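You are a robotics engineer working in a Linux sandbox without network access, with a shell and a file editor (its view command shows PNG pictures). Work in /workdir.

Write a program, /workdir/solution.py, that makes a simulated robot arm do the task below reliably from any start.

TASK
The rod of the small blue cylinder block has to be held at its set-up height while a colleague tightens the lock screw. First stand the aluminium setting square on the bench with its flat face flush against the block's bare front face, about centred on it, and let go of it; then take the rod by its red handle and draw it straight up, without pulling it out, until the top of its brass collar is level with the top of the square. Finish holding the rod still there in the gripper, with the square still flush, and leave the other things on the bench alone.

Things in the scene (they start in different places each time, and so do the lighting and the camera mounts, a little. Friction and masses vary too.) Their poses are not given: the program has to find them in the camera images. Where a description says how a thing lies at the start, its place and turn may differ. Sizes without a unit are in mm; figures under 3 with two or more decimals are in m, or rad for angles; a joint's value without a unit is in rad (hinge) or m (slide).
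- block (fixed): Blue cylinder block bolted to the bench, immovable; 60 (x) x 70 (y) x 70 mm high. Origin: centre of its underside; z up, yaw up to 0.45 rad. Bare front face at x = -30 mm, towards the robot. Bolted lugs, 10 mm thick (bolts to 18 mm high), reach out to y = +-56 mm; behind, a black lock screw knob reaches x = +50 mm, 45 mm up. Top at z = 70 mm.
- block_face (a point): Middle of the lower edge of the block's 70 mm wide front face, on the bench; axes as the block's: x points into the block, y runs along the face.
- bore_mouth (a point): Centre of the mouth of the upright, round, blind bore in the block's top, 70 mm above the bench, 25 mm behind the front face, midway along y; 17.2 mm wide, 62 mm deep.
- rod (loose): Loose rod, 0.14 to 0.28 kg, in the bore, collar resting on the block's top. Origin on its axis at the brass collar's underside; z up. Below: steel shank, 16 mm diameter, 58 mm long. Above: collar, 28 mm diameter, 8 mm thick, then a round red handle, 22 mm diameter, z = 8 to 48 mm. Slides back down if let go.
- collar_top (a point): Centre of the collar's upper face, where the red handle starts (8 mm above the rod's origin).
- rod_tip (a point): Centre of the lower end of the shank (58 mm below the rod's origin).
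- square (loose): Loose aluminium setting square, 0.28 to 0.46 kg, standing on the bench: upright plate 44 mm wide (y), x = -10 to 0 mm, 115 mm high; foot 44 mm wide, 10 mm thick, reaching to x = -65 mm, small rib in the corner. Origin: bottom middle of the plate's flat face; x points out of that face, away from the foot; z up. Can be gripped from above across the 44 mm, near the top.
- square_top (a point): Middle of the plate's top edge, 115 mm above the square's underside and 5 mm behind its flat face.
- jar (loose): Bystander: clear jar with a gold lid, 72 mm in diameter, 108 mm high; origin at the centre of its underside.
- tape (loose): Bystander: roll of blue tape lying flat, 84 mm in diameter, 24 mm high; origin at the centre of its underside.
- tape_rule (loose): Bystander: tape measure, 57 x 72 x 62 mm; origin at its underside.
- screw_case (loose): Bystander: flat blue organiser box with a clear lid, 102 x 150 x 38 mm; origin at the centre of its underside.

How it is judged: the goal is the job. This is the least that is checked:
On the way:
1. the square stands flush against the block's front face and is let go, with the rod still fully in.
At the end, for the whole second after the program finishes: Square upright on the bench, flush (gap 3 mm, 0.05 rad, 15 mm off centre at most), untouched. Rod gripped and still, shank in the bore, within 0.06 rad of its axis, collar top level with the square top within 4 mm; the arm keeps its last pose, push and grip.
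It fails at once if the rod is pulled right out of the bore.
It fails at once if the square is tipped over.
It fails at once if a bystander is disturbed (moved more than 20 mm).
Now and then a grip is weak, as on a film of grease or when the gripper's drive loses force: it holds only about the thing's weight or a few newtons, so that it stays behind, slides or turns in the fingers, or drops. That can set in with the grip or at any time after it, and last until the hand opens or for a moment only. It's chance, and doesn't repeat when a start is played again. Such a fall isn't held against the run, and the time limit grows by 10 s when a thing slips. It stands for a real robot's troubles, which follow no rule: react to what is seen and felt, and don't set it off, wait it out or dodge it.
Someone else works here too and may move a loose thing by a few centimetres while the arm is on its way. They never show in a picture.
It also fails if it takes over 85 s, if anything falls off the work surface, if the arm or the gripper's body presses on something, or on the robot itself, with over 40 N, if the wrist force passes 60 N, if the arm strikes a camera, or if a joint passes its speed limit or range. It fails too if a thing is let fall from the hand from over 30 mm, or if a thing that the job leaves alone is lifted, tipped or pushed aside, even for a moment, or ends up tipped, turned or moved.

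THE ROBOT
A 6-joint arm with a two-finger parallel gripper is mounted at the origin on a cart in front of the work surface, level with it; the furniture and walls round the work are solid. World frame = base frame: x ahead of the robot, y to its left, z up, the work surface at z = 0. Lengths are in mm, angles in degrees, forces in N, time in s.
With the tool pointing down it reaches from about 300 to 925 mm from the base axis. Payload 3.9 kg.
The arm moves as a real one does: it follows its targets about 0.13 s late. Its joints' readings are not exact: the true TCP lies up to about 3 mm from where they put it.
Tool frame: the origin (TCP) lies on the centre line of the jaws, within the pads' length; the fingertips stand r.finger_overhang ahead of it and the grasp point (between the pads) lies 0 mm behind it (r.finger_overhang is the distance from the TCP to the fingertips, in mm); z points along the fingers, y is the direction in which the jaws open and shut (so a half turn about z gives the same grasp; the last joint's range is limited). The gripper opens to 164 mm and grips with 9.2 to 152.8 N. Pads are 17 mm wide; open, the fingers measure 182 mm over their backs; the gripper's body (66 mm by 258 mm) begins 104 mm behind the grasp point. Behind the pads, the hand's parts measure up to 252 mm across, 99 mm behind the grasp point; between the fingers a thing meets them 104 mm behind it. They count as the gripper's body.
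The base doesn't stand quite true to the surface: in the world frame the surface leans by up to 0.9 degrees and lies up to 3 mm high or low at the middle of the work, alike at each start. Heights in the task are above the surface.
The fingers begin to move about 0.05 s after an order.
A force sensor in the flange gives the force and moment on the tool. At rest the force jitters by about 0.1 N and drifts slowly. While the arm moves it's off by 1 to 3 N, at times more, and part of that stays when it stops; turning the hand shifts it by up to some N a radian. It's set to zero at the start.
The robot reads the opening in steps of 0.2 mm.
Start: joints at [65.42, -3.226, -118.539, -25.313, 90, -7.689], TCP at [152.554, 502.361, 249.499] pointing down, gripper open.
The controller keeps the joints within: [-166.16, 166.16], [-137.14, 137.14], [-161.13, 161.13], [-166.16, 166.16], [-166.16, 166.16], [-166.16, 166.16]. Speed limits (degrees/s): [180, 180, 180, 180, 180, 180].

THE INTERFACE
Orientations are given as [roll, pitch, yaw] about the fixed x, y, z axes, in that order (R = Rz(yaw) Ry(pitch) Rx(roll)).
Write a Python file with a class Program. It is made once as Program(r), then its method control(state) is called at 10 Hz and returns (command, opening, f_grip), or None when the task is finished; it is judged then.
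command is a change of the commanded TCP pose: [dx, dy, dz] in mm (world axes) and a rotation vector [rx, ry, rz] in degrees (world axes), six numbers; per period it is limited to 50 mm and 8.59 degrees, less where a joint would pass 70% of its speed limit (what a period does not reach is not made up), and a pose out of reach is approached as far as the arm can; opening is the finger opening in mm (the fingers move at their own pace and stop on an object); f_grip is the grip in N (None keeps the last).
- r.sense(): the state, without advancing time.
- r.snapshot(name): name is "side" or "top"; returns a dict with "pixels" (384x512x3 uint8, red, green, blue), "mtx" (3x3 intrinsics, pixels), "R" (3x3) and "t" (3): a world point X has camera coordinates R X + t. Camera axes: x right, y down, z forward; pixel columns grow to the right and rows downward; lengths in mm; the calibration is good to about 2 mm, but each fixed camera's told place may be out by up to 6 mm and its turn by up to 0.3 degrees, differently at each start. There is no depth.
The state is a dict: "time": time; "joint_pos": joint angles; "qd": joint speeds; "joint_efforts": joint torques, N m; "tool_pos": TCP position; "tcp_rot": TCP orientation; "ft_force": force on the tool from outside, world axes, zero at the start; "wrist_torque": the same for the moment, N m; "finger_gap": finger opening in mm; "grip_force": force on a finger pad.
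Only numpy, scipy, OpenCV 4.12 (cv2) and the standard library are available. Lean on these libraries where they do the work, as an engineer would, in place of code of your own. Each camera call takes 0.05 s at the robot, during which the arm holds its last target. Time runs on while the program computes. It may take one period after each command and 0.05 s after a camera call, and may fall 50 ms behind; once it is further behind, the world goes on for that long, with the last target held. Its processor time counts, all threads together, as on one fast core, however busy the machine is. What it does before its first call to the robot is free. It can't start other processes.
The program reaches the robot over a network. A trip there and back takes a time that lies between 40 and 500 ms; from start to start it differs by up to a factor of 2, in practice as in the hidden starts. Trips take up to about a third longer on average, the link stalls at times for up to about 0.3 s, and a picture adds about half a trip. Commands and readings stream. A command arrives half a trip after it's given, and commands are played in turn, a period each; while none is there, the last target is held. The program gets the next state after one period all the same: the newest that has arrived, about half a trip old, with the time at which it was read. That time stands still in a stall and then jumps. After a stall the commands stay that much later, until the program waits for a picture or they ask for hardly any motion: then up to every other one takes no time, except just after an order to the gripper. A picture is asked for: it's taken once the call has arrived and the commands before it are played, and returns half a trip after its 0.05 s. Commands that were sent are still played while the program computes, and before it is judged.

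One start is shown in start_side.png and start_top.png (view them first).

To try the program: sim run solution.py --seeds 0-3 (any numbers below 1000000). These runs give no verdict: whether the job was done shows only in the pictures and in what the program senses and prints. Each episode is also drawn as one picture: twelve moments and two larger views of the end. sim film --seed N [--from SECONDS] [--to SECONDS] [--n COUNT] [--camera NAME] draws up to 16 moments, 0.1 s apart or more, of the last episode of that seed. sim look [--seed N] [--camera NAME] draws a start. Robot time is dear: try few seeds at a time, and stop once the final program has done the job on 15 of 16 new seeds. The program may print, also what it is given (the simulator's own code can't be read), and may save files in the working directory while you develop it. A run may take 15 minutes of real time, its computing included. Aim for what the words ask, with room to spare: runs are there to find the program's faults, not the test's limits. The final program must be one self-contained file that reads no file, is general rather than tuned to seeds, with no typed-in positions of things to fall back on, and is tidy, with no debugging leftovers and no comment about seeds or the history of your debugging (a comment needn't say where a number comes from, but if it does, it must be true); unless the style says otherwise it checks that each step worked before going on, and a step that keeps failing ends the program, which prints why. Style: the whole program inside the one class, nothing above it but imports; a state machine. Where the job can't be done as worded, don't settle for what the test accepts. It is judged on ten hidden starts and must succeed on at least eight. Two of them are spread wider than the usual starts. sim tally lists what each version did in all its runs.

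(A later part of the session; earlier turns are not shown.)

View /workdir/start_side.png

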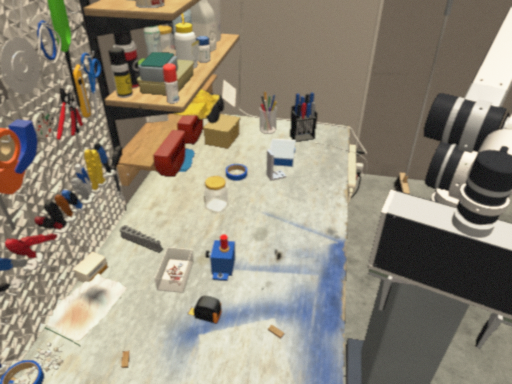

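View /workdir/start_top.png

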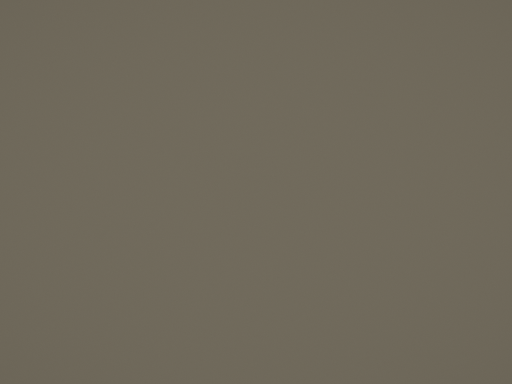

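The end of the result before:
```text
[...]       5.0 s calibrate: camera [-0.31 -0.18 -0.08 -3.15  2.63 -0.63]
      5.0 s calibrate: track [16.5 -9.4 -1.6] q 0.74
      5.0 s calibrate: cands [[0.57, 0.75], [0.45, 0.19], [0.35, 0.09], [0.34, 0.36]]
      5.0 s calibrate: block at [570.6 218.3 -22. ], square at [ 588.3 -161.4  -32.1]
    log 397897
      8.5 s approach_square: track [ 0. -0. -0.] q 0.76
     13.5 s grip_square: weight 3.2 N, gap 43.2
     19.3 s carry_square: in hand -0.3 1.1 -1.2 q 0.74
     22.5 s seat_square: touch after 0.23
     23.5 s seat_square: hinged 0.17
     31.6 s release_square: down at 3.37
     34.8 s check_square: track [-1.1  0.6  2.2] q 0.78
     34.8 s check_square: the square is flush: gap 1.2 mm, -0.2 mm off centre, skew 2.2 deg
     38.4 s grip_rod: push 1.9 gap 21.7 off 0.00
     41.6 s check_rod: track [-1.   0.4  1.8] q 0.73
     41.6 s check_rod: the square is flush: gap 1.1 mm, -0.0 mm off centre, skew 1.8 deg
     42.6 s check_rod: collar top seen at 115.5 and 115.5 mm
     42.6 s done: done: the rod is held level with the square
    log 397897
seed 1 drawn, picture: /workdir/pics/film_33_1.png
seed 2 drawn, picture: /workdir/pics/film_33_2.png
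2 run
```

```bash
cd /workdir; cat > lg.py <<'E'
import pickle,sys,numpy as np
np.set_printoptions(precision=2,suppress=True,linewidth=220,floatmode='fixed')
log,sh,k=pickle.load(open('logs/%s.pkl'%sys.argv[1],'rb'))
for n,st,p,yaw,op,f in log:
    if float(sys.argv[2])<=st['time']<=float(sys.argv[3]):
        print(n[:7],'%.2f'%st['time'],p,st['tool_pos']-p,'%.2f %.2f'%(yaw,st['tcp_rot'][2]-yaw),st['ft_force'],st['wrist_torque']*10,'%.1f %.0f'%(st['finger_gap'],st['grip_force']))
E
python3 lg.py 392820 7 25
```

```text
grip_sq 7.07 [631.20 235.35 100.75] [ 0.59  1.02 38.03] 7.17 1.45 [-5.74 -0.83  0.83] [-0.15  0.14 -0.35] 90.1 0
grip_sq 7.17 [631.22 235.29  96.51] [ 0.36  0.91 33.92] 7.00 1.30 [-6.24  0.03  0.64] [-0.23  0.26 -0.14] 90.1 0
grip_sq 7.28 [631.24 235.26  94.39] [ 0.23  0.75 26.46] 6.92 1.02 [-5.50 -0.82 -0.07] [-0.13  0.05 -0.12] 90.1 0
grip_sq 7.38 [631.24 235.26  94.39] [ 0.01  0.56 17.16] 6.92 0.67 [-6.05 -0.49  0.09] [-0.23  0.09 -0.31] 90.1 0
grip_sq 7.47 [631.24 235.26  94.39] [0.03 0.44 9.90] 6.92 0.38 [-5.94 -0.18  0.34] [-0.04  0.18 -0.26] 90.1 0
grip_sq 7.56 [631.24 235.26  94.39] [0.08 0.38 5.50] 6.92 0.21 [-5.91 -0.52 -0.16] [-0.18  0.17 -0.18] 90.1 0
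grip_sq 7.67 [631.24 235.26  94.39] [0.14 0.35 1.79] 6.92 0.06 [-5.56 -0.53 -0.11] [-0.13  0.06 -0.28] 89.0 0
grip_sq 7.77 [631.24 235.26  94.39] [0.18 0.32 0.83] 6.92 0.01 [-5.61 -0.23  0.66] [-0.11  0.03 -0.13] 78.6 0
grip_sq 7.87 [631.24 235.26  94.39] [0.27 0.38 0.69] 6.92 0.00 [-5.62 -0.24  0.89] [-0.04  0.03 -0.23] 64.2 0
grip_sq 7.97 [631.24 235.26  94.39] [0.28 0.39 0.66] 6.92 0.00 [-5.29 -0.38  0.72] [-0.14 -0.02 -0.26] 57.1 0
grip_sq 8.07 [631.24 235.26  94.39] [0.29 0.34 0.63] 6.92 -0.00 [-5.54 -0.08  0.69] [-0.13  0.01 -0.17] 56.2 0
grip_sq 8.18 [631.24 235.26  94.39] [0.22 0.35 0.55] 6.92 0.00 [-5.57 -0.03  0.98] [-0.12 -0.00 -0.27] 56.0 0
grip_sq 8.27 [631.24 235.26  94.39] [0.19 0.38 0.52] 6.92 0.00 [-5.63 -0.28  0.47] [-0.17  0.09 -0.21] 56.0 0
grip_sq 8.38 [631.24 235.26  94.39] [0.24 0.39 0.56] 6.92 -0.00 [-5.75 -0.19  0.81] [-0.11  0.10 -0.20] 56.0 0
grip_sq 8.47 [631.24 235.26  94.39] [0.19 0.34 0.46] 6.92 -0.00 [-5.50 -0.38  0.84] [-0.02  0.07 -0.11] 55.3 0
grip_sq 8.57 [631.24 235.26  94.39] [0.21 0.38 0.50] 6.92 -0.00 [-6.12  0.31  0.10] [ 1.51  0.28 -0.22] 44.5 0
grip_sq 8.67 [631.24 235.26  94.39] [0.25 0.23 0.45] 6.92 -0.01 [-6.17  0.21  1.22] [ 0.12  0.32 -0.24] 44.1 10
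grip_sq 8.78 [631.24 235.26  94.39] [0.23 0.29 0.49] 6.92 0.00 [-6.05  0.09  0.90] [ 0.24  0.21 -0.11] 44.1 10
grip_sq 8.88 [631.24 235.26  94.39] [0.24 0.25 0.47] 6.92 -0.00 [-5.90  0.08  1.28] [ 0.24  0.14 -0.27] 44.1 10
grip_sq 8.97 [631.24 235.26  94.39] [0.22 0.26 0.46] 6.92 -0.00 [-6.11  0.21  1.06] [ 0.26  0.32 -0.31] 44.1 10
grip_sq 9.07 [631.24 235.26  95.06] [ 0.25  0.25 -0.17] 6.92 -0.00 [-5.89 -0.40  0.85] [-0.93 -0.08 -0.15] 43.4 90
grip_sq 9.18 [631.24 235.26  96.39] [ 0.21  0.28 -1.53] 6.92 -0.00 [-5.59 -0.39  0.81] [-0.95  0.05 -0.17] 43.4 90
grip_sq 9.28 [631.24 235.26  98.39] [ 0.24  0.29 -3.50] 6.92 -0.00 [-5.81 -0.20  0.69] [-0.90 -0.06 -0.14] 43.4 90
grip_sq 9.37 [631.24 235.26  99.73] [ 0.24  0.27 -4.86] 6.92 -0.00 [-5.53 -0.32  0.91] [-1.10 -0.11 -0.09] 43.4 90
grip_sq 9.47 [631.24 235.26 100.39] [ 0.17  0.26 -5.54] 6.92 -0.00 [-4.18  0.13  3.01] [ 0.24 -3.67 -0.20] 43.4 90
grip_sq 9.57 [631.24 235.26 100.39] [-0.72  0.03 -5.54] 6.92 -0.00 [-5.45  0.24 -1.81] [-0.03 -0.87 -0.04] 43.4 90
grip_sq 9.68 [631.24 235.26 100.39] [-1.34 -0.13 -4.49] 6.92 -0.00 [-5.58  0.10 -3.34] [-0.11  0.17 -0.15] 43.4 90
grip_sq 9.77 [631.24 235.26 100.39] [-0.69  0.01 -2.28] 6.92 -0.00 [-6.00 -0.14 -2.32] [ 0.05 -0.39 -0.18] 43.4 90
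grip_sq 9.88 [631.24 235.26 100.39] [-0.23  0.13 -0.56] 6.92 -0.01 [-6.30 -0.11 -3.01] [ 0.04  0.02 -0.11] 43.4 90
grip_sq 9.96 [631.24 235.26 100.39] [-0.11  0.18 -0.05] 6.92 -0.00 [-6.43 -0.43 -3.24] [-0.02  0.04 -0.26] 43.4 90
grip_sq 10.07 [631.24 235.26 100.39] [-0.05  0.20  0.16] 6.92 -0.00 [-6.23 -0.16 -3.70] [-0.05  0.05 -0.27] 43.4 90
grip_sq 10.18 [631.24 235.26 100.39] [0.07 0.24 0.34] 6.92 0.00 [-6.19 -0.31 -3.30] [-0.16 -0.06 -0.20] 43.4 90
grip_sq 10.28 [631.24 235.26 100.39] [0.11 0.25 0.39] 6.92 -0.00 [-6.09 -0.42 -3.83] [ 0.02 -0.06 -0.24] 43.4 90
grip_sq 10.38 [631.24 235.26 100.39] [0.18 0.24 0.44] 6.92 -0.00 [-6.09 -0.24 -3.48] [ 0.00 -0.02 -0.18] 43.4 90
grip_sq 10.47 [631.24 235.26 100.39] [0.16 0.24 0.44] 6.92 -0.00 [-6.13 -0.37 -3.55] [ 0.05 -0.05 -0.20] 43.4 90
carry_s 10.57 [630.46 233.61 100.38] [0.94 1.92 0.44] 6.98 -0.06 [-6.06 -0.34 -3.54] [-0.09  0.02 -0.22] 43.4 90
carry_s 10.68 [628.90 230.29 100.37] [2.51 5.25 0.47] 7.08 -0.17 [-6.07 -0.38 -3.45] [-0.09  0.04 -0.20] 43.4 90
carry_s 10.78 [626.57 225.32 100.34] [ 4.84 10.27  0.51] 7.24 -0.32 [-5.95 -0.52 -3.63] [-0.11 -0.06 -0.28] 43.4 90
carry_s 10.88 [623.46 218.70 100.31] [ 7.97 16.90  0.61] 7.46 -0.54 [-6.07 -0.03 -3.82] [ 0.26  0.20 -0.12] 43.4 90
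carry_s 10.97 [619.57 210.41 100.26] [11.92 24.33  1.21] 7.73 -0.82 [-5.32  0.37 -2.57] [ 0.65 -0.62 -0.18] 43.4 90
carry_s 11.07 [614.91 200.47 100.21] [15.23 31.71  1.21] 8.05 -1.03 [-5.75  0.63 -2.77] [ 0.61 -0.30 -0.18] 43.4 90
carry_s 11.17 [610.24 190.53 100.16] [17.89 37.71  0.95] 8.37 -1.22 [-5.27  0.20 -2.71] [ 0.67 -0.31 -0.11] 43.4 90
carry_s 11.28 [605.57 180.59 100.11] [19.50 41.28  0.86] 8.70 -1.33 [-5.62  0.84 -3.05] [ 0.57 -0.34 -0.14] 43.4 90
carry_s 11.38 [600.91 170.65 100.05] [20.59 43.68  0.83] 9.02 -1.40 [-4.78  0.97 -2.74] [ 0.56 -0.45 -0.08] 43.4 90
carry_s 11.47 [596.24 160.71 100.00] [21.36 45.21  0.80] 9.34 -1.47 [-4.77  0.14 -3.39] [ 0.24 -0.31 -0.14] 43.4 90
carry_s 11.57 [591.58 150.77  99.95] [21.05 44.57  0.79] 9.67 -1.45 [-5.65 -0.05 -3.33] [ 0.02  0.01 -0.21] 43.4 90
carry_s 11.68 [586.91 140.83  99.90] [21.09 44.56  0.79] 9.99 -1.45 [-5.76 -0.42 -3.51] [-0.03  0.10 -0.06] 43.4 90
carry_s 11.76 [582.24 130.89  99.85] [21.87 46.26  0.79] 10.31 -1.50 [-5.17  0.05 -3.02] [-0.00 -0.13 -0.08] 43.4 90
carry_s 11.88 [577.58 120.95  99.79] [21.10 44.59  0.77] 10.64 -1.45 [-5.74  0.16 -2.88] [ 0.00 -0.07 -0.19] 43.4 90
carry_s 11.97 [572.91 111.01  99.74] [21.09 44.58  0.77] 10.96 -1.45 [-5.50 -0.78 -2.71] [-0.09 -0.13 -0.09] 43.4 90
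carry_s 12.07 [568.25 101.07  99.69] [21.05 44.66  0.72] 11.28 -1.44 [-4.99  0.39 -3.66] [ 0.05 -0.17 -0.06] 43.4 90
carry_s 12.18 [563.58  91.13  99.64] [21.09 44.60  0.77] 11.60 -1.44 [-5.88  0.30 -3.15] [ 0.09 -0.05 -0.14] 43.4 90
carry_s 12.28 [558.91  81.18  99.59] [21.08 44.61  0.78] 11.93 -1.44 [-5.45  0.28 -3.13] [-0.00 -0.10 -0.01] 43.4 90
carry_s 12.37 [554.25  71.24  99.53] [21.47 45.44  0.78] 12.25 -1.47 [-5.74 -0.09 -3.42] [ 0.04 -0.05 -0.08] 43.4 90
carry_s 12.47 [549.58  61.30  99.48] [21.09 44.64  0.78] 12.57 -1.44 [-5.54  0.13 -2.98] [ 0.04 -0.21 -0.09] 43.4 90
carry_s 12.57 [544.92  51.36  99.43] [21.09 44.64  0.76] 12.90 -1.44 [-5.41  0.46 -2.47] [-0.10 -0.19 -0.03] 43.4 90
carry_s 12.67 [540.25  41.42  99.38] [21.44 45.50  0.71] 13.22 -1.46 [-5.14  0.04 -2.08] [-0.01 -0.25 -0.03] 43.4 90
carry_s 12.77 [535.58  31.48  99.33] [21.43 45.48  0.74] 13.54 -1.47 [-5.92 -0.49 -2.63] [ 0.07 -0.08 -0.12] 43.4 90
carry_s 12.88 [530.92  21.54  99.27] [21.06 44.67  0.73] 13.87 -1.44 [-5.08 -0.05 -3.22] [ 0.06 -0.04 -0.14] 43.4 90
carry_s 12.97 [526.25  11.60  99.22] [21.09 44.65  0.76] 14.19 -1.44 [-4.72 -0.29 -2.56] [-0.08 -0.24 -0.12] 43.4 90
carry_s 13.07 [521.59   1.66  99.17] [21.06 44.66  0.72] 14.51 -1.44 [-5.41  0.60 -3.05] [-0.11 -0.10 -0.10] 43.4 90
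carry_s 13.16 [516.92  -8.28  99.12] [21.86 46.32  0.73] 14.83 -1.49 [-5.97 -0.13 -2.91] [ 0.03 -0.12 -0.08] 43.4 90
carry_s 13.27 [512.25 -18.22  99.07] [21.46 45.48  0.75] 15.16 -1.47 [-4.51  0.55 -3.01] [-0.00 -0.13  0.08] 43.4 90
carry_s 13.38 [507.59 -28.16  99.01] [21.05 44.63  0.73] 15.48 -1.44 [-4.96  0.35 -2.91] [-0.00 -0.23 -0.08] 43.4 90
carry_s 13.47 [502.92 -38.10  98.96] [21.05 44.65  0.72] 15.80 -1.44 [-5.48 -0.32 -2.90] [-0.05 -0.23 -0.12] 43.4 90
carry_s 13.57 [498.26 -48.04  98.91] [21.06 44.62  0.73] 16.13 -1.44 [-5.54 -0.55 -3.07] [-0.08 -0.05 -0.18] 43.4 90
carry_s 13.68 [493.59 -57.98  98.86] [21.07 44.66  0.74] 16.45 -1.44 [-4.90 -0.40 -2.98] [ 0.06 -0.13 -0.07] 43.4 90
carry_s 13.78 [488.93 -67.92  98.81] [21.07 44.66  0.74] 16.77 -1.44 [-4.45 -0.35 -3.26] [-0.02 -0.05 -0.10] 43.4 90
carry_s 13.88 [484.26 -77.86  98.75] [21.07 44.64  0.74] 17.10 -1.44 [-4.46 -0.31 -2.97] [-0.06 -0.20  0.04] 43.4 90
carry_s 13.97 [479.59 -87.80  98.70] [21.07 44.65  0.74] 17.42 -1.44 [-4.54 -0.14 -2.58] [-0.02 -0.15 -0.05] 43.4 90
carry_s 14.07 [474.93 -97.75  98.65] [21.08 44.66  0.74] 17.74 -1.44 [-4.77  0.15 -2.89] [ 0.01 -0.21 -0.09] 43.4 90
carry_s 14.17 [ 470.26 -107.69   98.60] [21.49 45.47  0.75] 18.06 -1.47 [-4.33 -0.12 -1.87] [-0.00 -0.12  0.00] 43.4 90
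carry_s 14.28 [ 465.60 -117.63   98.55] [21.06 44.69  0.71] 18.39 -1.44 [-5.44 -0.19 -2.62] [-0.01 -0.18 -0.03] 43.4 90
carry_s 14.38 [ 460.93 -127.57   98.49] [21.05 44.64  0.70] 18.71 -1.44 [-5.22 -0.25 -2.85] [-0.02 -0.03 -0.04] 43.4 90
carry_s 14.47 [ 456.26 -137.51   98.44] [21.05 44.65  0.72] 19.03 -1.44 [-5.19  0.38 -3.22] [ 0.02 -0.19 -0.04] 43.4 90
carry_s 14.57 [ 451.60 -147.45   98.39] [21.06 44.63  0.72] 19.36 -1.44 [-4.91  0.37 -3.08] [-0.11 -0.15  0.03] 43.4 90
carry_s 14.68 [ 446.93 -157.39   98.34] [21.06 44.67  0.72] 19.68 -1.44 [-4.12 -0.09 -3.22] [-0.04 -0.20  0.04] 43.4 90
carry_s 14.77 [ 443.04 -165.67   98.29] [20.66 43.83  0.70] 19.95 -1.42 [-4.74 -0.14 -3.43] [-0.06 -0.08  0.02] 43.4 90
carry_s 14.88 [ 439.93 -172.30   98.26] [18.73 39.70  0.69] 20.16 -1.28 [-4.48 -0.41 -2.69] [ 0.00 -0.14  0.00] 43.4 90
carry_s 14.97 [ 437.60 -177.27   98.23] [16.81 35.56  0.68] 20.33 -1.14 [-4.64 -0.85 -2.75] [-0.02 -0.16 -0.14] 43.4 90
carry_s 15.07 [ 436.04 -180.58   98.22] [13.71 28.96  0.65] 20.43 -0.93 [-4.56 -0.75 -2.64] [-0.55  0.04  0.02] 43.4 90
carry_s 15.18 [ 435.27 -182.24   98.21] [ 9.92 20.99  0.58] 20.49 -0.68 [-4.53 -0.81 -3.40] [-0.67  0.02 -0.03] 43.4 90
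carry_s 15.27 [ 436.20 -183.70   98.20] [ 5.78 15.62  0.55] 20.54 -0.51 [-5.24 -0.05 -3.13] [-0.81  0.18 -0.02] 43.4 90
carry_s 15.37 [ 438.08 -186.61   98.19] [ 1.15 12.68  0.55] 20.64 -0.42 [-4.35 -1.36 -2.44] [-0.67  0.03 -0.13] 43.4 90
carry_s 15.47 [ 440.89 -190.97   98.17] [-3.67 12.88  0.51] 20.79 -0.44 [-4.77 -1.35 -3.14] [-0.77  0.17 -0.08] 43.4 90
carry_s 15.57 [ 444.64 -196.80   98.14] [-8.67 15.92  0.58] 21.00 -0.55 [-4.97 -0.83 -3.20] [-0.62  0.09 -0.07] 43.4 90
carry_s 15.67 [ 449.32 -204.07   98.11] [-13.72  21.95   0.49] 21.25 -0.74 [-5.64  0.03 -3.60] [ 0.67  0.89 -0.07] 43.4 90
carry_s 15.78 [ 454.94 -212.81   98.06] [-17.58  27.93   0.79] 21.56 -0.94 [-4.95  0.22 -3.75] [ 0.44  0.13 -0.10] 43.4 90
carry_s 15.88 [ 460.56 -221.54   98.02] [-20.69  32.88   0.79] 21.86 -1.12 [-5.48 -0.25 -3.11] [ 0.64  0.22 -0.02] 43.4 90
carry_s 15.97 [ 465.24 -228.82   97.99] [-21.97  34.93   0.77] 22.12 -1.19 [-5.31 -0.37 -2.92] [ 0.43  0.22 -0.06] 43.4 90
carry_s 16.07 [ 468.99 -234.64   97.96] [-21.83  34.72   0.72] 22.32 -1.19 [-5.45 -0.22 -3.54] [0.40 0.10 0.02] 43.4 90
carry_s 16.17 [ 471.80 -239.01   97.94] [-19.52  31.17   0.66] 22.47 -1.06 [-5.08  0.62 -2.63] [ 0.05 -0.03  0.06] 43.4 90
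carry_s 16.27 [ 473.68 -241.92   97.93] [-15.91  25.55   0.64] 22.57 -0.88 [-4.79  0.29 -3.37] [-0.37 -0.33  0.14] 43.4 90
carry_s 16.38 [ 474.61 -243.37   97.92] [-11.44  18.48   0.59] 22.62 -0.64 [-4.57 -1.27 -2.61] [-0.64 -0.58 -0.06] 43.4 90
carry_s 16.48 [ 474.61 -243.37   97.92] [-7.31 12.05  0.53] 22.62 -0.42 [-5.01 -0.78 -3.64] [-0.68 -0.40  0.13] 43.4 90
carry_s 16.57 [ 474.61 -243.37   97.92] [-4.12  7.02  0.49] 22.62 -0.24 [-4.27 -0.62 -3.08] [-0.70 -0.60  0.07] 43.4 90
carry_s 16.68 [ 474.61 -243.37   97.92] [-1.80  3.47  0.49] 22.62 -0.12 [-4.98 -1.04 -2.90] [-0.68 -0.54  0.14] 43.4 90
carry_s 16.77 [ 474.61 -243.37   97.92] [-0.46  1.37  0.46] 22.62 -0.03 [-4.23 -1.14 -3.29] [-0.61 -0.45 -0.04] 43.4 90
carry_s 16.88 [ 474.61 -243.37   97.92] [-0.00  0.64  0.43] 22.62 -0.01 [-4.80 -0.64 -3.20] [-0.40 -0.32  0.03] 43.4 90
seat_sq 16.97 [ 475.28 -243.09   97.78] [-0.56  0.23  0.57] 22.62 0.00 [-4.68 -0.60 -3.09] [-0.08 -0.20 -0.03] 43.4 90
seat_sq 17.46 [ 476.61 -242.54   97.51] [-1.81 -0.42  0.89] 22.62 0.00 [-4.78 -0.48 -2.88] [-0.15 -0.17  0.00] 43.4 90
seat_sq 17.55 [ 478.61 -241.70   97.09] [-3.84 -1.27  1.29] 22.62 -0.00 [-4.88 -0.47 -3.03] [-0.17 -0.33 -0.04] 43.4 90
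seat_sq 17.65 [ 481.28 -240.59   96.54] [-6.45 -2.45  1.84] 22.62 -0.00 [-5.04 -0.49 -3.12] [ 0.06 -0.14  0.00] 43.4 90
seat_sq 17.76 [ 484.61 -239.19   95.85] [-9.52 -3.99  2.40] 22.62 -0.00 [-5.09 -0.36 -3.06] [-0.44  0.26 -0.00] 43.4 90
seat_sq 17.85 [ 487.28 -238.08   95.29] [-11.38  -4.87   2.79] 22.62 -0.03 [-4.64 -0.29 -2.66] [-0.29  0.14 -0.03] 43.4 90
seat_sq 17.95 [ 489.28 -237.25   94.88] [-11.75  -4.86   2.79] 22.62 -0.02 [-5.25 -0.58 -3.00] [-0.16  0.15  0.03] 43.4 90
seat_sq 18.06 [ 490.61 -236.69   94.60] [-10.51  -4.18   2.51] 22.62 -0.02 [-4.57 -0.74 -2.96] [-0.23  0.08 -0.01] 43.4 90
seat_sq 18.15 [ 491.28 -236.41   94.46] [-8.47 -3.18  2.06] 22.62 -0.01 [-4.47 -1.05 -2.96] [-0.13 -0.33 -0.13] 43.4 90
seat_sq 18.26 [ 491.28 -236.41   94.46] [-5.36 -1.79  1.39] 22.62 0.00 [-4.04 -0.97 -2.96] [-0.13 -0.44 -0.08] 43.4 90
seat_sq 18.35 [ 491.28 -236.41   94.46] [-3.15 -0.86  1.01] 22.62 0.01 [-4.44 -0.79 -2.71] [ 0.00 -0.41 -0.05] 43.4 90
seat_sq 18.45 [ 491.28 -236.41   94.46] [-1.41 -0.19  0.71] 22.62 0.01 [-5.38 -0.65 -2.92] [-0.05 -0.54 -0.14] 43.4 90
seat_sq 18.56 [ 491.28 -236.41   94.46] [-0.31  0.28  0.49] 22.62 0.01 [-4.96 -1.17 -3.30] [-0.07 -0.23 -0.17] 43.4 90
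seat_sq 18.66 [ 491.28 -236.41   94.46] [0.06 0.38 0.47] 22.62 0.00 [-4.70 -0.95 -2.97] [-0.04 -0.42 -0.13] 43.4 90
seat_sq 18.76 [ 491.28 -236.41   94.46] [0.17 0.34 0.51] 22.62 0.00 [-4.73 -1.32 -3.09] [-0.17 -0.12 -0.17] 43.4 90
seat_sq 18.86 [ 491.28 -236.41   94.46] [0.16 0.42 0.46] 22.62 0.00 [-4.81 -1.25 -2.97] [-0.11 -0.26 -0.22] 43.4 90
seat_sq 18.96 [ 491.28 -236.41   94.46] [0.18 0.38 0.50] 22.62 -0.00 [-4.45 -1.21 -3.14] [-0.09 -0.07 -0.11] 43.4 90
seat_sq 19.06 [ 491.56 -236.29   94.47] [-0.10  0.27  0.48] 22.62 -0.00 [-4.75 -0.93 -3.10] [-0.17 -0.18 -0.16] 43.4 90
seat_sq 19.15 [ 491.83 -236.18   94.47] [-0.38  0.16  0.48] 22.62 -0.00 [-4.68 -1.19 -3.21] [ 0.00 -0.18 -0.15] 43.4 90
seat_sq 19.25 [ 491.84 -236.17   94.47] [-0.38  0.17  0.48] 22.62 0.00 [-4.73 -1.35 -2.65] [-0.23 -0.14 -0.05] 43.4 90
seat_sq 19.36 [ 491.84 -236.17   94.47] [-0.39  0.14  0.48] 22.62 -0.00 [-4.92 -1.07 -3.15] [-0.20 -0.24 -0.04] 43.4 90
seat_sq 19.45 [ 492.01 -236.11   94.47] [-0.35  0.09  0.54] 22.62 -0.00 [-4.76 -1.68 -2.91] [-0.15 -0.21 -0.10] 43.4 90
seat_sq 19.56 [ 492.28 -235.99   94.47] [-0.34  0.07  0.56] 22.62 0.00 [-4.77 -1.36 -3.14] [-0.16 -0.26 -0.15] 43.4 90
seat_sq 19.66 [ 492.41 -235.94   94.47] [-0.33  0.06  0.57] 22.62 -0.00 [-5.05 -1.38 -2.89] [ 0.01 -0.23 -0.13] 43.4 90
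seat_sq 19.75 [ 492.45 -235.92   94.47] [-0.32  0.04  0.59] 22.62 0.00 [-5.04 -1.33 -3.06] [-0.14 -0.13 -0.06] 43.4 90
seat_sq 19.85 [ 492.54 -235.88   94.47] [-0.32  0.04  0.59] 22.62 -0.00 [-4.98 -1.38 -3.08] [-0.16 -0.20 -0.22] 43.4 90
seat_sq 19.96 [ 492.81 -235.77   94.47] [-0.31  0.02  0.60] 22.62 0.00 [-5.07 -1.14 -2.97] [-0.12 -0.16 -0.16] 43.4 90
seat_sq 20.05 [ 492.96 -235.71   94.47] [-0.31  0.01  0.62] 22.62 0.00 [-5.07 -1.25 -3.13] [-0.25 -0.27 -0.08] 43.4 90
seat_sq 20.15 [ 493.01 -235.69   94.47] [-0.34  0.08  0.53] 22.62 0.00 [-5.15 -1.39 -3.36] [-0.17 -0.13 -0.13] 43.4 90
seat_sq 20.26 [ 493.09 -235.66   94.47] [-0.35  0.10  0.49] 22.62 0.00 [-5.16 -1.25 -3.25] [-0.11 -0.14 -0.11] 43.4 90
seat_sq 20.36 [ 493.28 -235.57   94.47] [-0.37  0.14  0.49] 22.62 -0.00 [-5.41 -0.98 -3.44] [-0.03 -0.05  0.01] 43.4 90
seat_sq 20.45 [ 493.42 -235.52   94.47] [-0.36  0.12  0.51] 22.62 -0.00 [-4.64 -1.01 -3.53] [-0.09 -0.05 -0.15] 43.4 90
seat_sq 20.56 [ 493.53 -235.47   94.47] [-0.36  0.12  0.49] 22.62 -0.00 [-5.03 -1.50 -3.53] [-0.11 -0.08 -0.17] 43.4 90
seat_sq 20.65 [ 493.58 -235.45   94.47] [-0.36  0.13  0.48] 22.62 0.01 [-4.95 -1.39 -3.35] [-0.26  0.38 -0.05] 43.4 90
seat_sq 20.76 [ 493.60 -235.44   94.47] [-0.35  0.10  0.43] 22.62 0.00 [-5.79 -1.64 -2.70] [-0.91  2.16  0.05] 43.4 90
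seat_sq 20.86 [ 493.66 -235.42   94.47] [-0.34  0.07  0.40] 22.62 0.00 [-6.41 -2.15 -3.03] [-1.56  4.37  0.16] 43.4 90
seat_sq 20.96 [ 493.68 -235.41   94.47] [-0.34  0.08  0.35] 22.62 -0.00 [-7.18 -2.02 -2.85] [-2.17  6.72  0.37] 43.4 90
seat_sq 21.06 [ 493.68 -235.41   94.47] [-0.32  0.06  0.34] 22.62 -0.01 [-7.95 -2.29 -2.21] [-2.78  8.71  0.53] 43.4 90
seat_sq 21.16 [ 493.68 -235.41   94.47] [-0.29  0.07  0.35] 22.62 -0.00 [-8.61 -2.67 -2.16] [-3.23 10.77  0.64] 43.4 90
seat_sq 21.26 [ 493.68 -235.41   94.47] [-0.26  0.06  0.34] 22.62 -0.01 [-9.14 -2.80 -2.15] [-3.93 12.93  0.80] 43.4 90
seat_sq 21.36 [ 493.68 -235.41   94.47] [-0.25  0.08  0.32] 22.62 -0.00 [-9.89 -2.80 -2.11] [-4.48 14.95  0.85] 43.4 90
seat_sq 21.45 [ 493.73 -235.39   94.47] [-0.27  0.07  0.32] 22.77 -0.16 [-9.98 -2.85 -1.86] [-4.43 14.85  1.01] 43.4 90
seat_sq 21.56 [ 493.78 -235.37   94.47] [-0.36  0.04  0.30] 22.92 -0.31 [-9.90 -2.90 -1.80] [-4.36 14.88  1.00] 43.4 90
seat_sq 21.66 [ 493.84 -235.34   94.47] [-0.40  0.03  0.32] 23.07 -0.46 [-9.99 -2.82 -1.91] [-4.37 14.91  0.89] 43.4 90
seat_sq 21.75 [ 493.89 -235.32   94.47] [-0.47 -0.01  0.29] 23.22 -0.61 [-9.87 -2.82 -1.73] [-4.33 14.99  0.87] 43.4 90
seat_sq 21.86 [ 493.94 -235.30   94.47] [-0.54  0.00  0.28] 23.37 -0.74 [-9.98 -2.66 -1.69] [-4.41 14.42  0.90] 43.4 90
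seat_sq 21.96 [ 493.99 -235.27   94.47] [-0.53 -0.06  0.32] 23.52 -0.75 [-10.27  -3.09  -1.97] [-4.52 15.13  1.04] 43.4 90
seat_sq 22.05 [ 494.05 -235.25   94.47] [-0.48 -0.08  0.34] 23.67 -0.77 [-9.88 -3.31 -2.10] [-4.87 14.94  1.04] 43.4 90
seat_sq 22.16 [ 494.10 -235.23   94.47] [-0.49 -0.09  0.35] 23.82 -0.76 [-9.91 -2.97 -2.09] [-5.24 14.72  0.94] 43.4 90
seat_sq 22.25 [ 494.15 -235.21   94.47] [-0.49 -0.09  0.33] 23.97 -0.77 [-9.69 -3.04 -2.10] [-5.49 14.43  0.93] 43.4 90
seat_sq 22.36 [ 494.21 -235.18   94.47] [-0.51 -0.12  0.34] 24.12 -0.76 [-9.73 -3.17 -1.92] [-5.69 14.47  0.91] 43.4 90
seat_sq 22.45 [ 494.26 -235.16   94.47] [-0.50 -0.17  0.36] 24.27 -0.78 [-9.87 -3.23 -2.26] [-5.80 14.61  0.64] 43.4 90
seat_sq 22.56 [ 493.58 -235.40   94.81] [0.18 0.08 0.00] 23.64 0.00 [-9.95 -3.34 -1.43] [-5.90 15.25 -0.53] 43.4 90
seat_sq 22.66 [ 493.58 -235.40   94.81] [ 0.18  0.04 -0.02] 23.64 0.13 [-10.48  -2.87  -1.39] [-5.98 16.15 -1.07] 43.4 90
seat_sq 22.76 [ 493.58 -235.40   94.81] [ 0.15  0.07 -0.08] 23.64 0.29 [-10.56  -3.22  -1.39] [-6.31 16.92 -1.06] 43.4 90
seat_sq 22.86 [ 493.58 -235.40   94.81] [ 0.15  0.02 -0.05] 23.64 0.39 [-10.43  -2.97  -1.05] [-6.88 16.77 -1.19] 43.4 90
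seat_sq 22.95 [ 493.58 -235.40   94.81] [ 0.14  0.04 -0.07] 23.64 0.23 [-8.81 -2.74 -1.36] [-6.62 12.39 -0.96] 43.4 90
release 23.05 [ 493.58 -235.40   94.81] [ 0.18  0.07 -0.06] 23.64 0.08 [-8.03 -2.57 -3.22] [-6.25  8.93 -0.64] 43.4 90
release 23.16 [ 493.58 -235.40   94.81] [0.11 0.16 0.03] 23.64 0.03 [-8.87 -3.17 -3.39] [-6.55 12.14 -0.64] 43.4 90
release 23.26 [ 493.58 -235.40   94.81] [0.14 0.20 0.19] 23.64 0.03 [-9.38 -2.86 -3.93] [-6.30 14.52 -0.65] 43.4 90
release 23.36 [ 493.58 -235.40   94.46] [0.13 0.20 0.54] 23.64 0.03 [-9.74 -2.42 -3.83] [-6.22 14.75 -0.70] 43.4 90
release 23.45 [ 493.58 -235.40   94.12] [0.14 0.19 0.89] 23.64 0.03 [-9.66 -2.60 -3.85] [-6.36 14.53 -0.67] 43.4 90
release 23.56 [ 493.58 -235.40   94.12] [0.15 0.21 0.92] 23.64 0.03 [-9.75 -2.80 -3.88] [-6.34 14.50 -0.55] 43.4 90
release 23.66 [ 493.58 -235.40   94.12] [0.14 0.19 0.90] 23.64 0.02 [-9.56 -3.30 -3.97] [-6.46 14.46 -0.59] 43.4 90
release 23.75 [ 493.58 -235.40   94.12] [0.15 0.18 0.92] 23.64 0.02 [-9.64 -2.67 -3.92] [-6.29 14.45 -0.62] 43.4 90
release 23.86 [ 493.58 -235.40   94.12] [0.15 0.18 0.89] 23.64 0.03 [-10.44  -2.34  -3.59] [-5.18 16.03 -0.77] 43.4 90
release 23.96 [ 493.58 -235.40   94.10] [0.12 0.20 0.89] 23.64 0.03 [-10.02  -2.46  -4.06] [-4.87 16.16 -0.65] 43.4 90
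release 24.06 [ 493.58 -235.40   94.10] [0.12 0.18 0.90] 23.64 0.02 [-10.25  -2.30  -4.05] [-5.01 16.23 -0.59] 43.4 90
release 24.15 [ 493.58 -235.40   94.10] [0.15 0.18 0.95] 23.64 0.03 [-10.06  -2.47  -4.08] [-4.81 16.17 -0.68] 43.4 90
release 24.25 [ 493.58 -235.40   94.10] [0.14 0.20 0.91] 23.64 0.03 [-10.14  -2.34  -3.85] [-4.92 16.13 -0.59] 43.4 90
release 24.35 [ 493.58 -235.40   94.10] [0.15 0.21 0.94] 23.64 0.03 [-10.27  -2.43  -3.46] [-4.94 16.32 -0.54] 43.4 90
release 24.45 [ 493.58 -235.40   94.10] [0.13 0.17 0.91] 23.64 0.03 [-10.30  -2.32  -3.82] [-4.92 16.30 -0.55] 43.4 90
release 24.55 [ 493.58 -235.40   94.10] [0.17 0.19 0.95] 23.64 0.03 [-10.00  -2.26  -4.17] [-4.90 16.14 -0.67] 43.4 90
release 24.65 [ 493.58 -235.40   94.10] [0.14 0.19 0.92] 23.64 0.02 [-10.29  -2.15  -4.04] [-4.85 16.21 -0.61] 43.4 90
release 24.76 [ 493.58 -235.40   94.10] [0.14 0.20 0.93] 23.64 0.02 [-10.28  -2.34  -3.91] [-4.96 16.18 -0.59] 43.4 90
release 24.84 [ 493.58 -235.40   94.10] [0.18 0.20 0.94] 23.64 0.03 [-10.32  -2.43  -3.61] [-4.94 16.23 -0.72] 43.4 90
release 24.96 [ 493.58 -235.40   94.10] [0.12 0.16 0.91] 23.64 0.02 [-9.87 -2.10 -3.61] [-4.92 16.03 -0.62] 43.4 90
```

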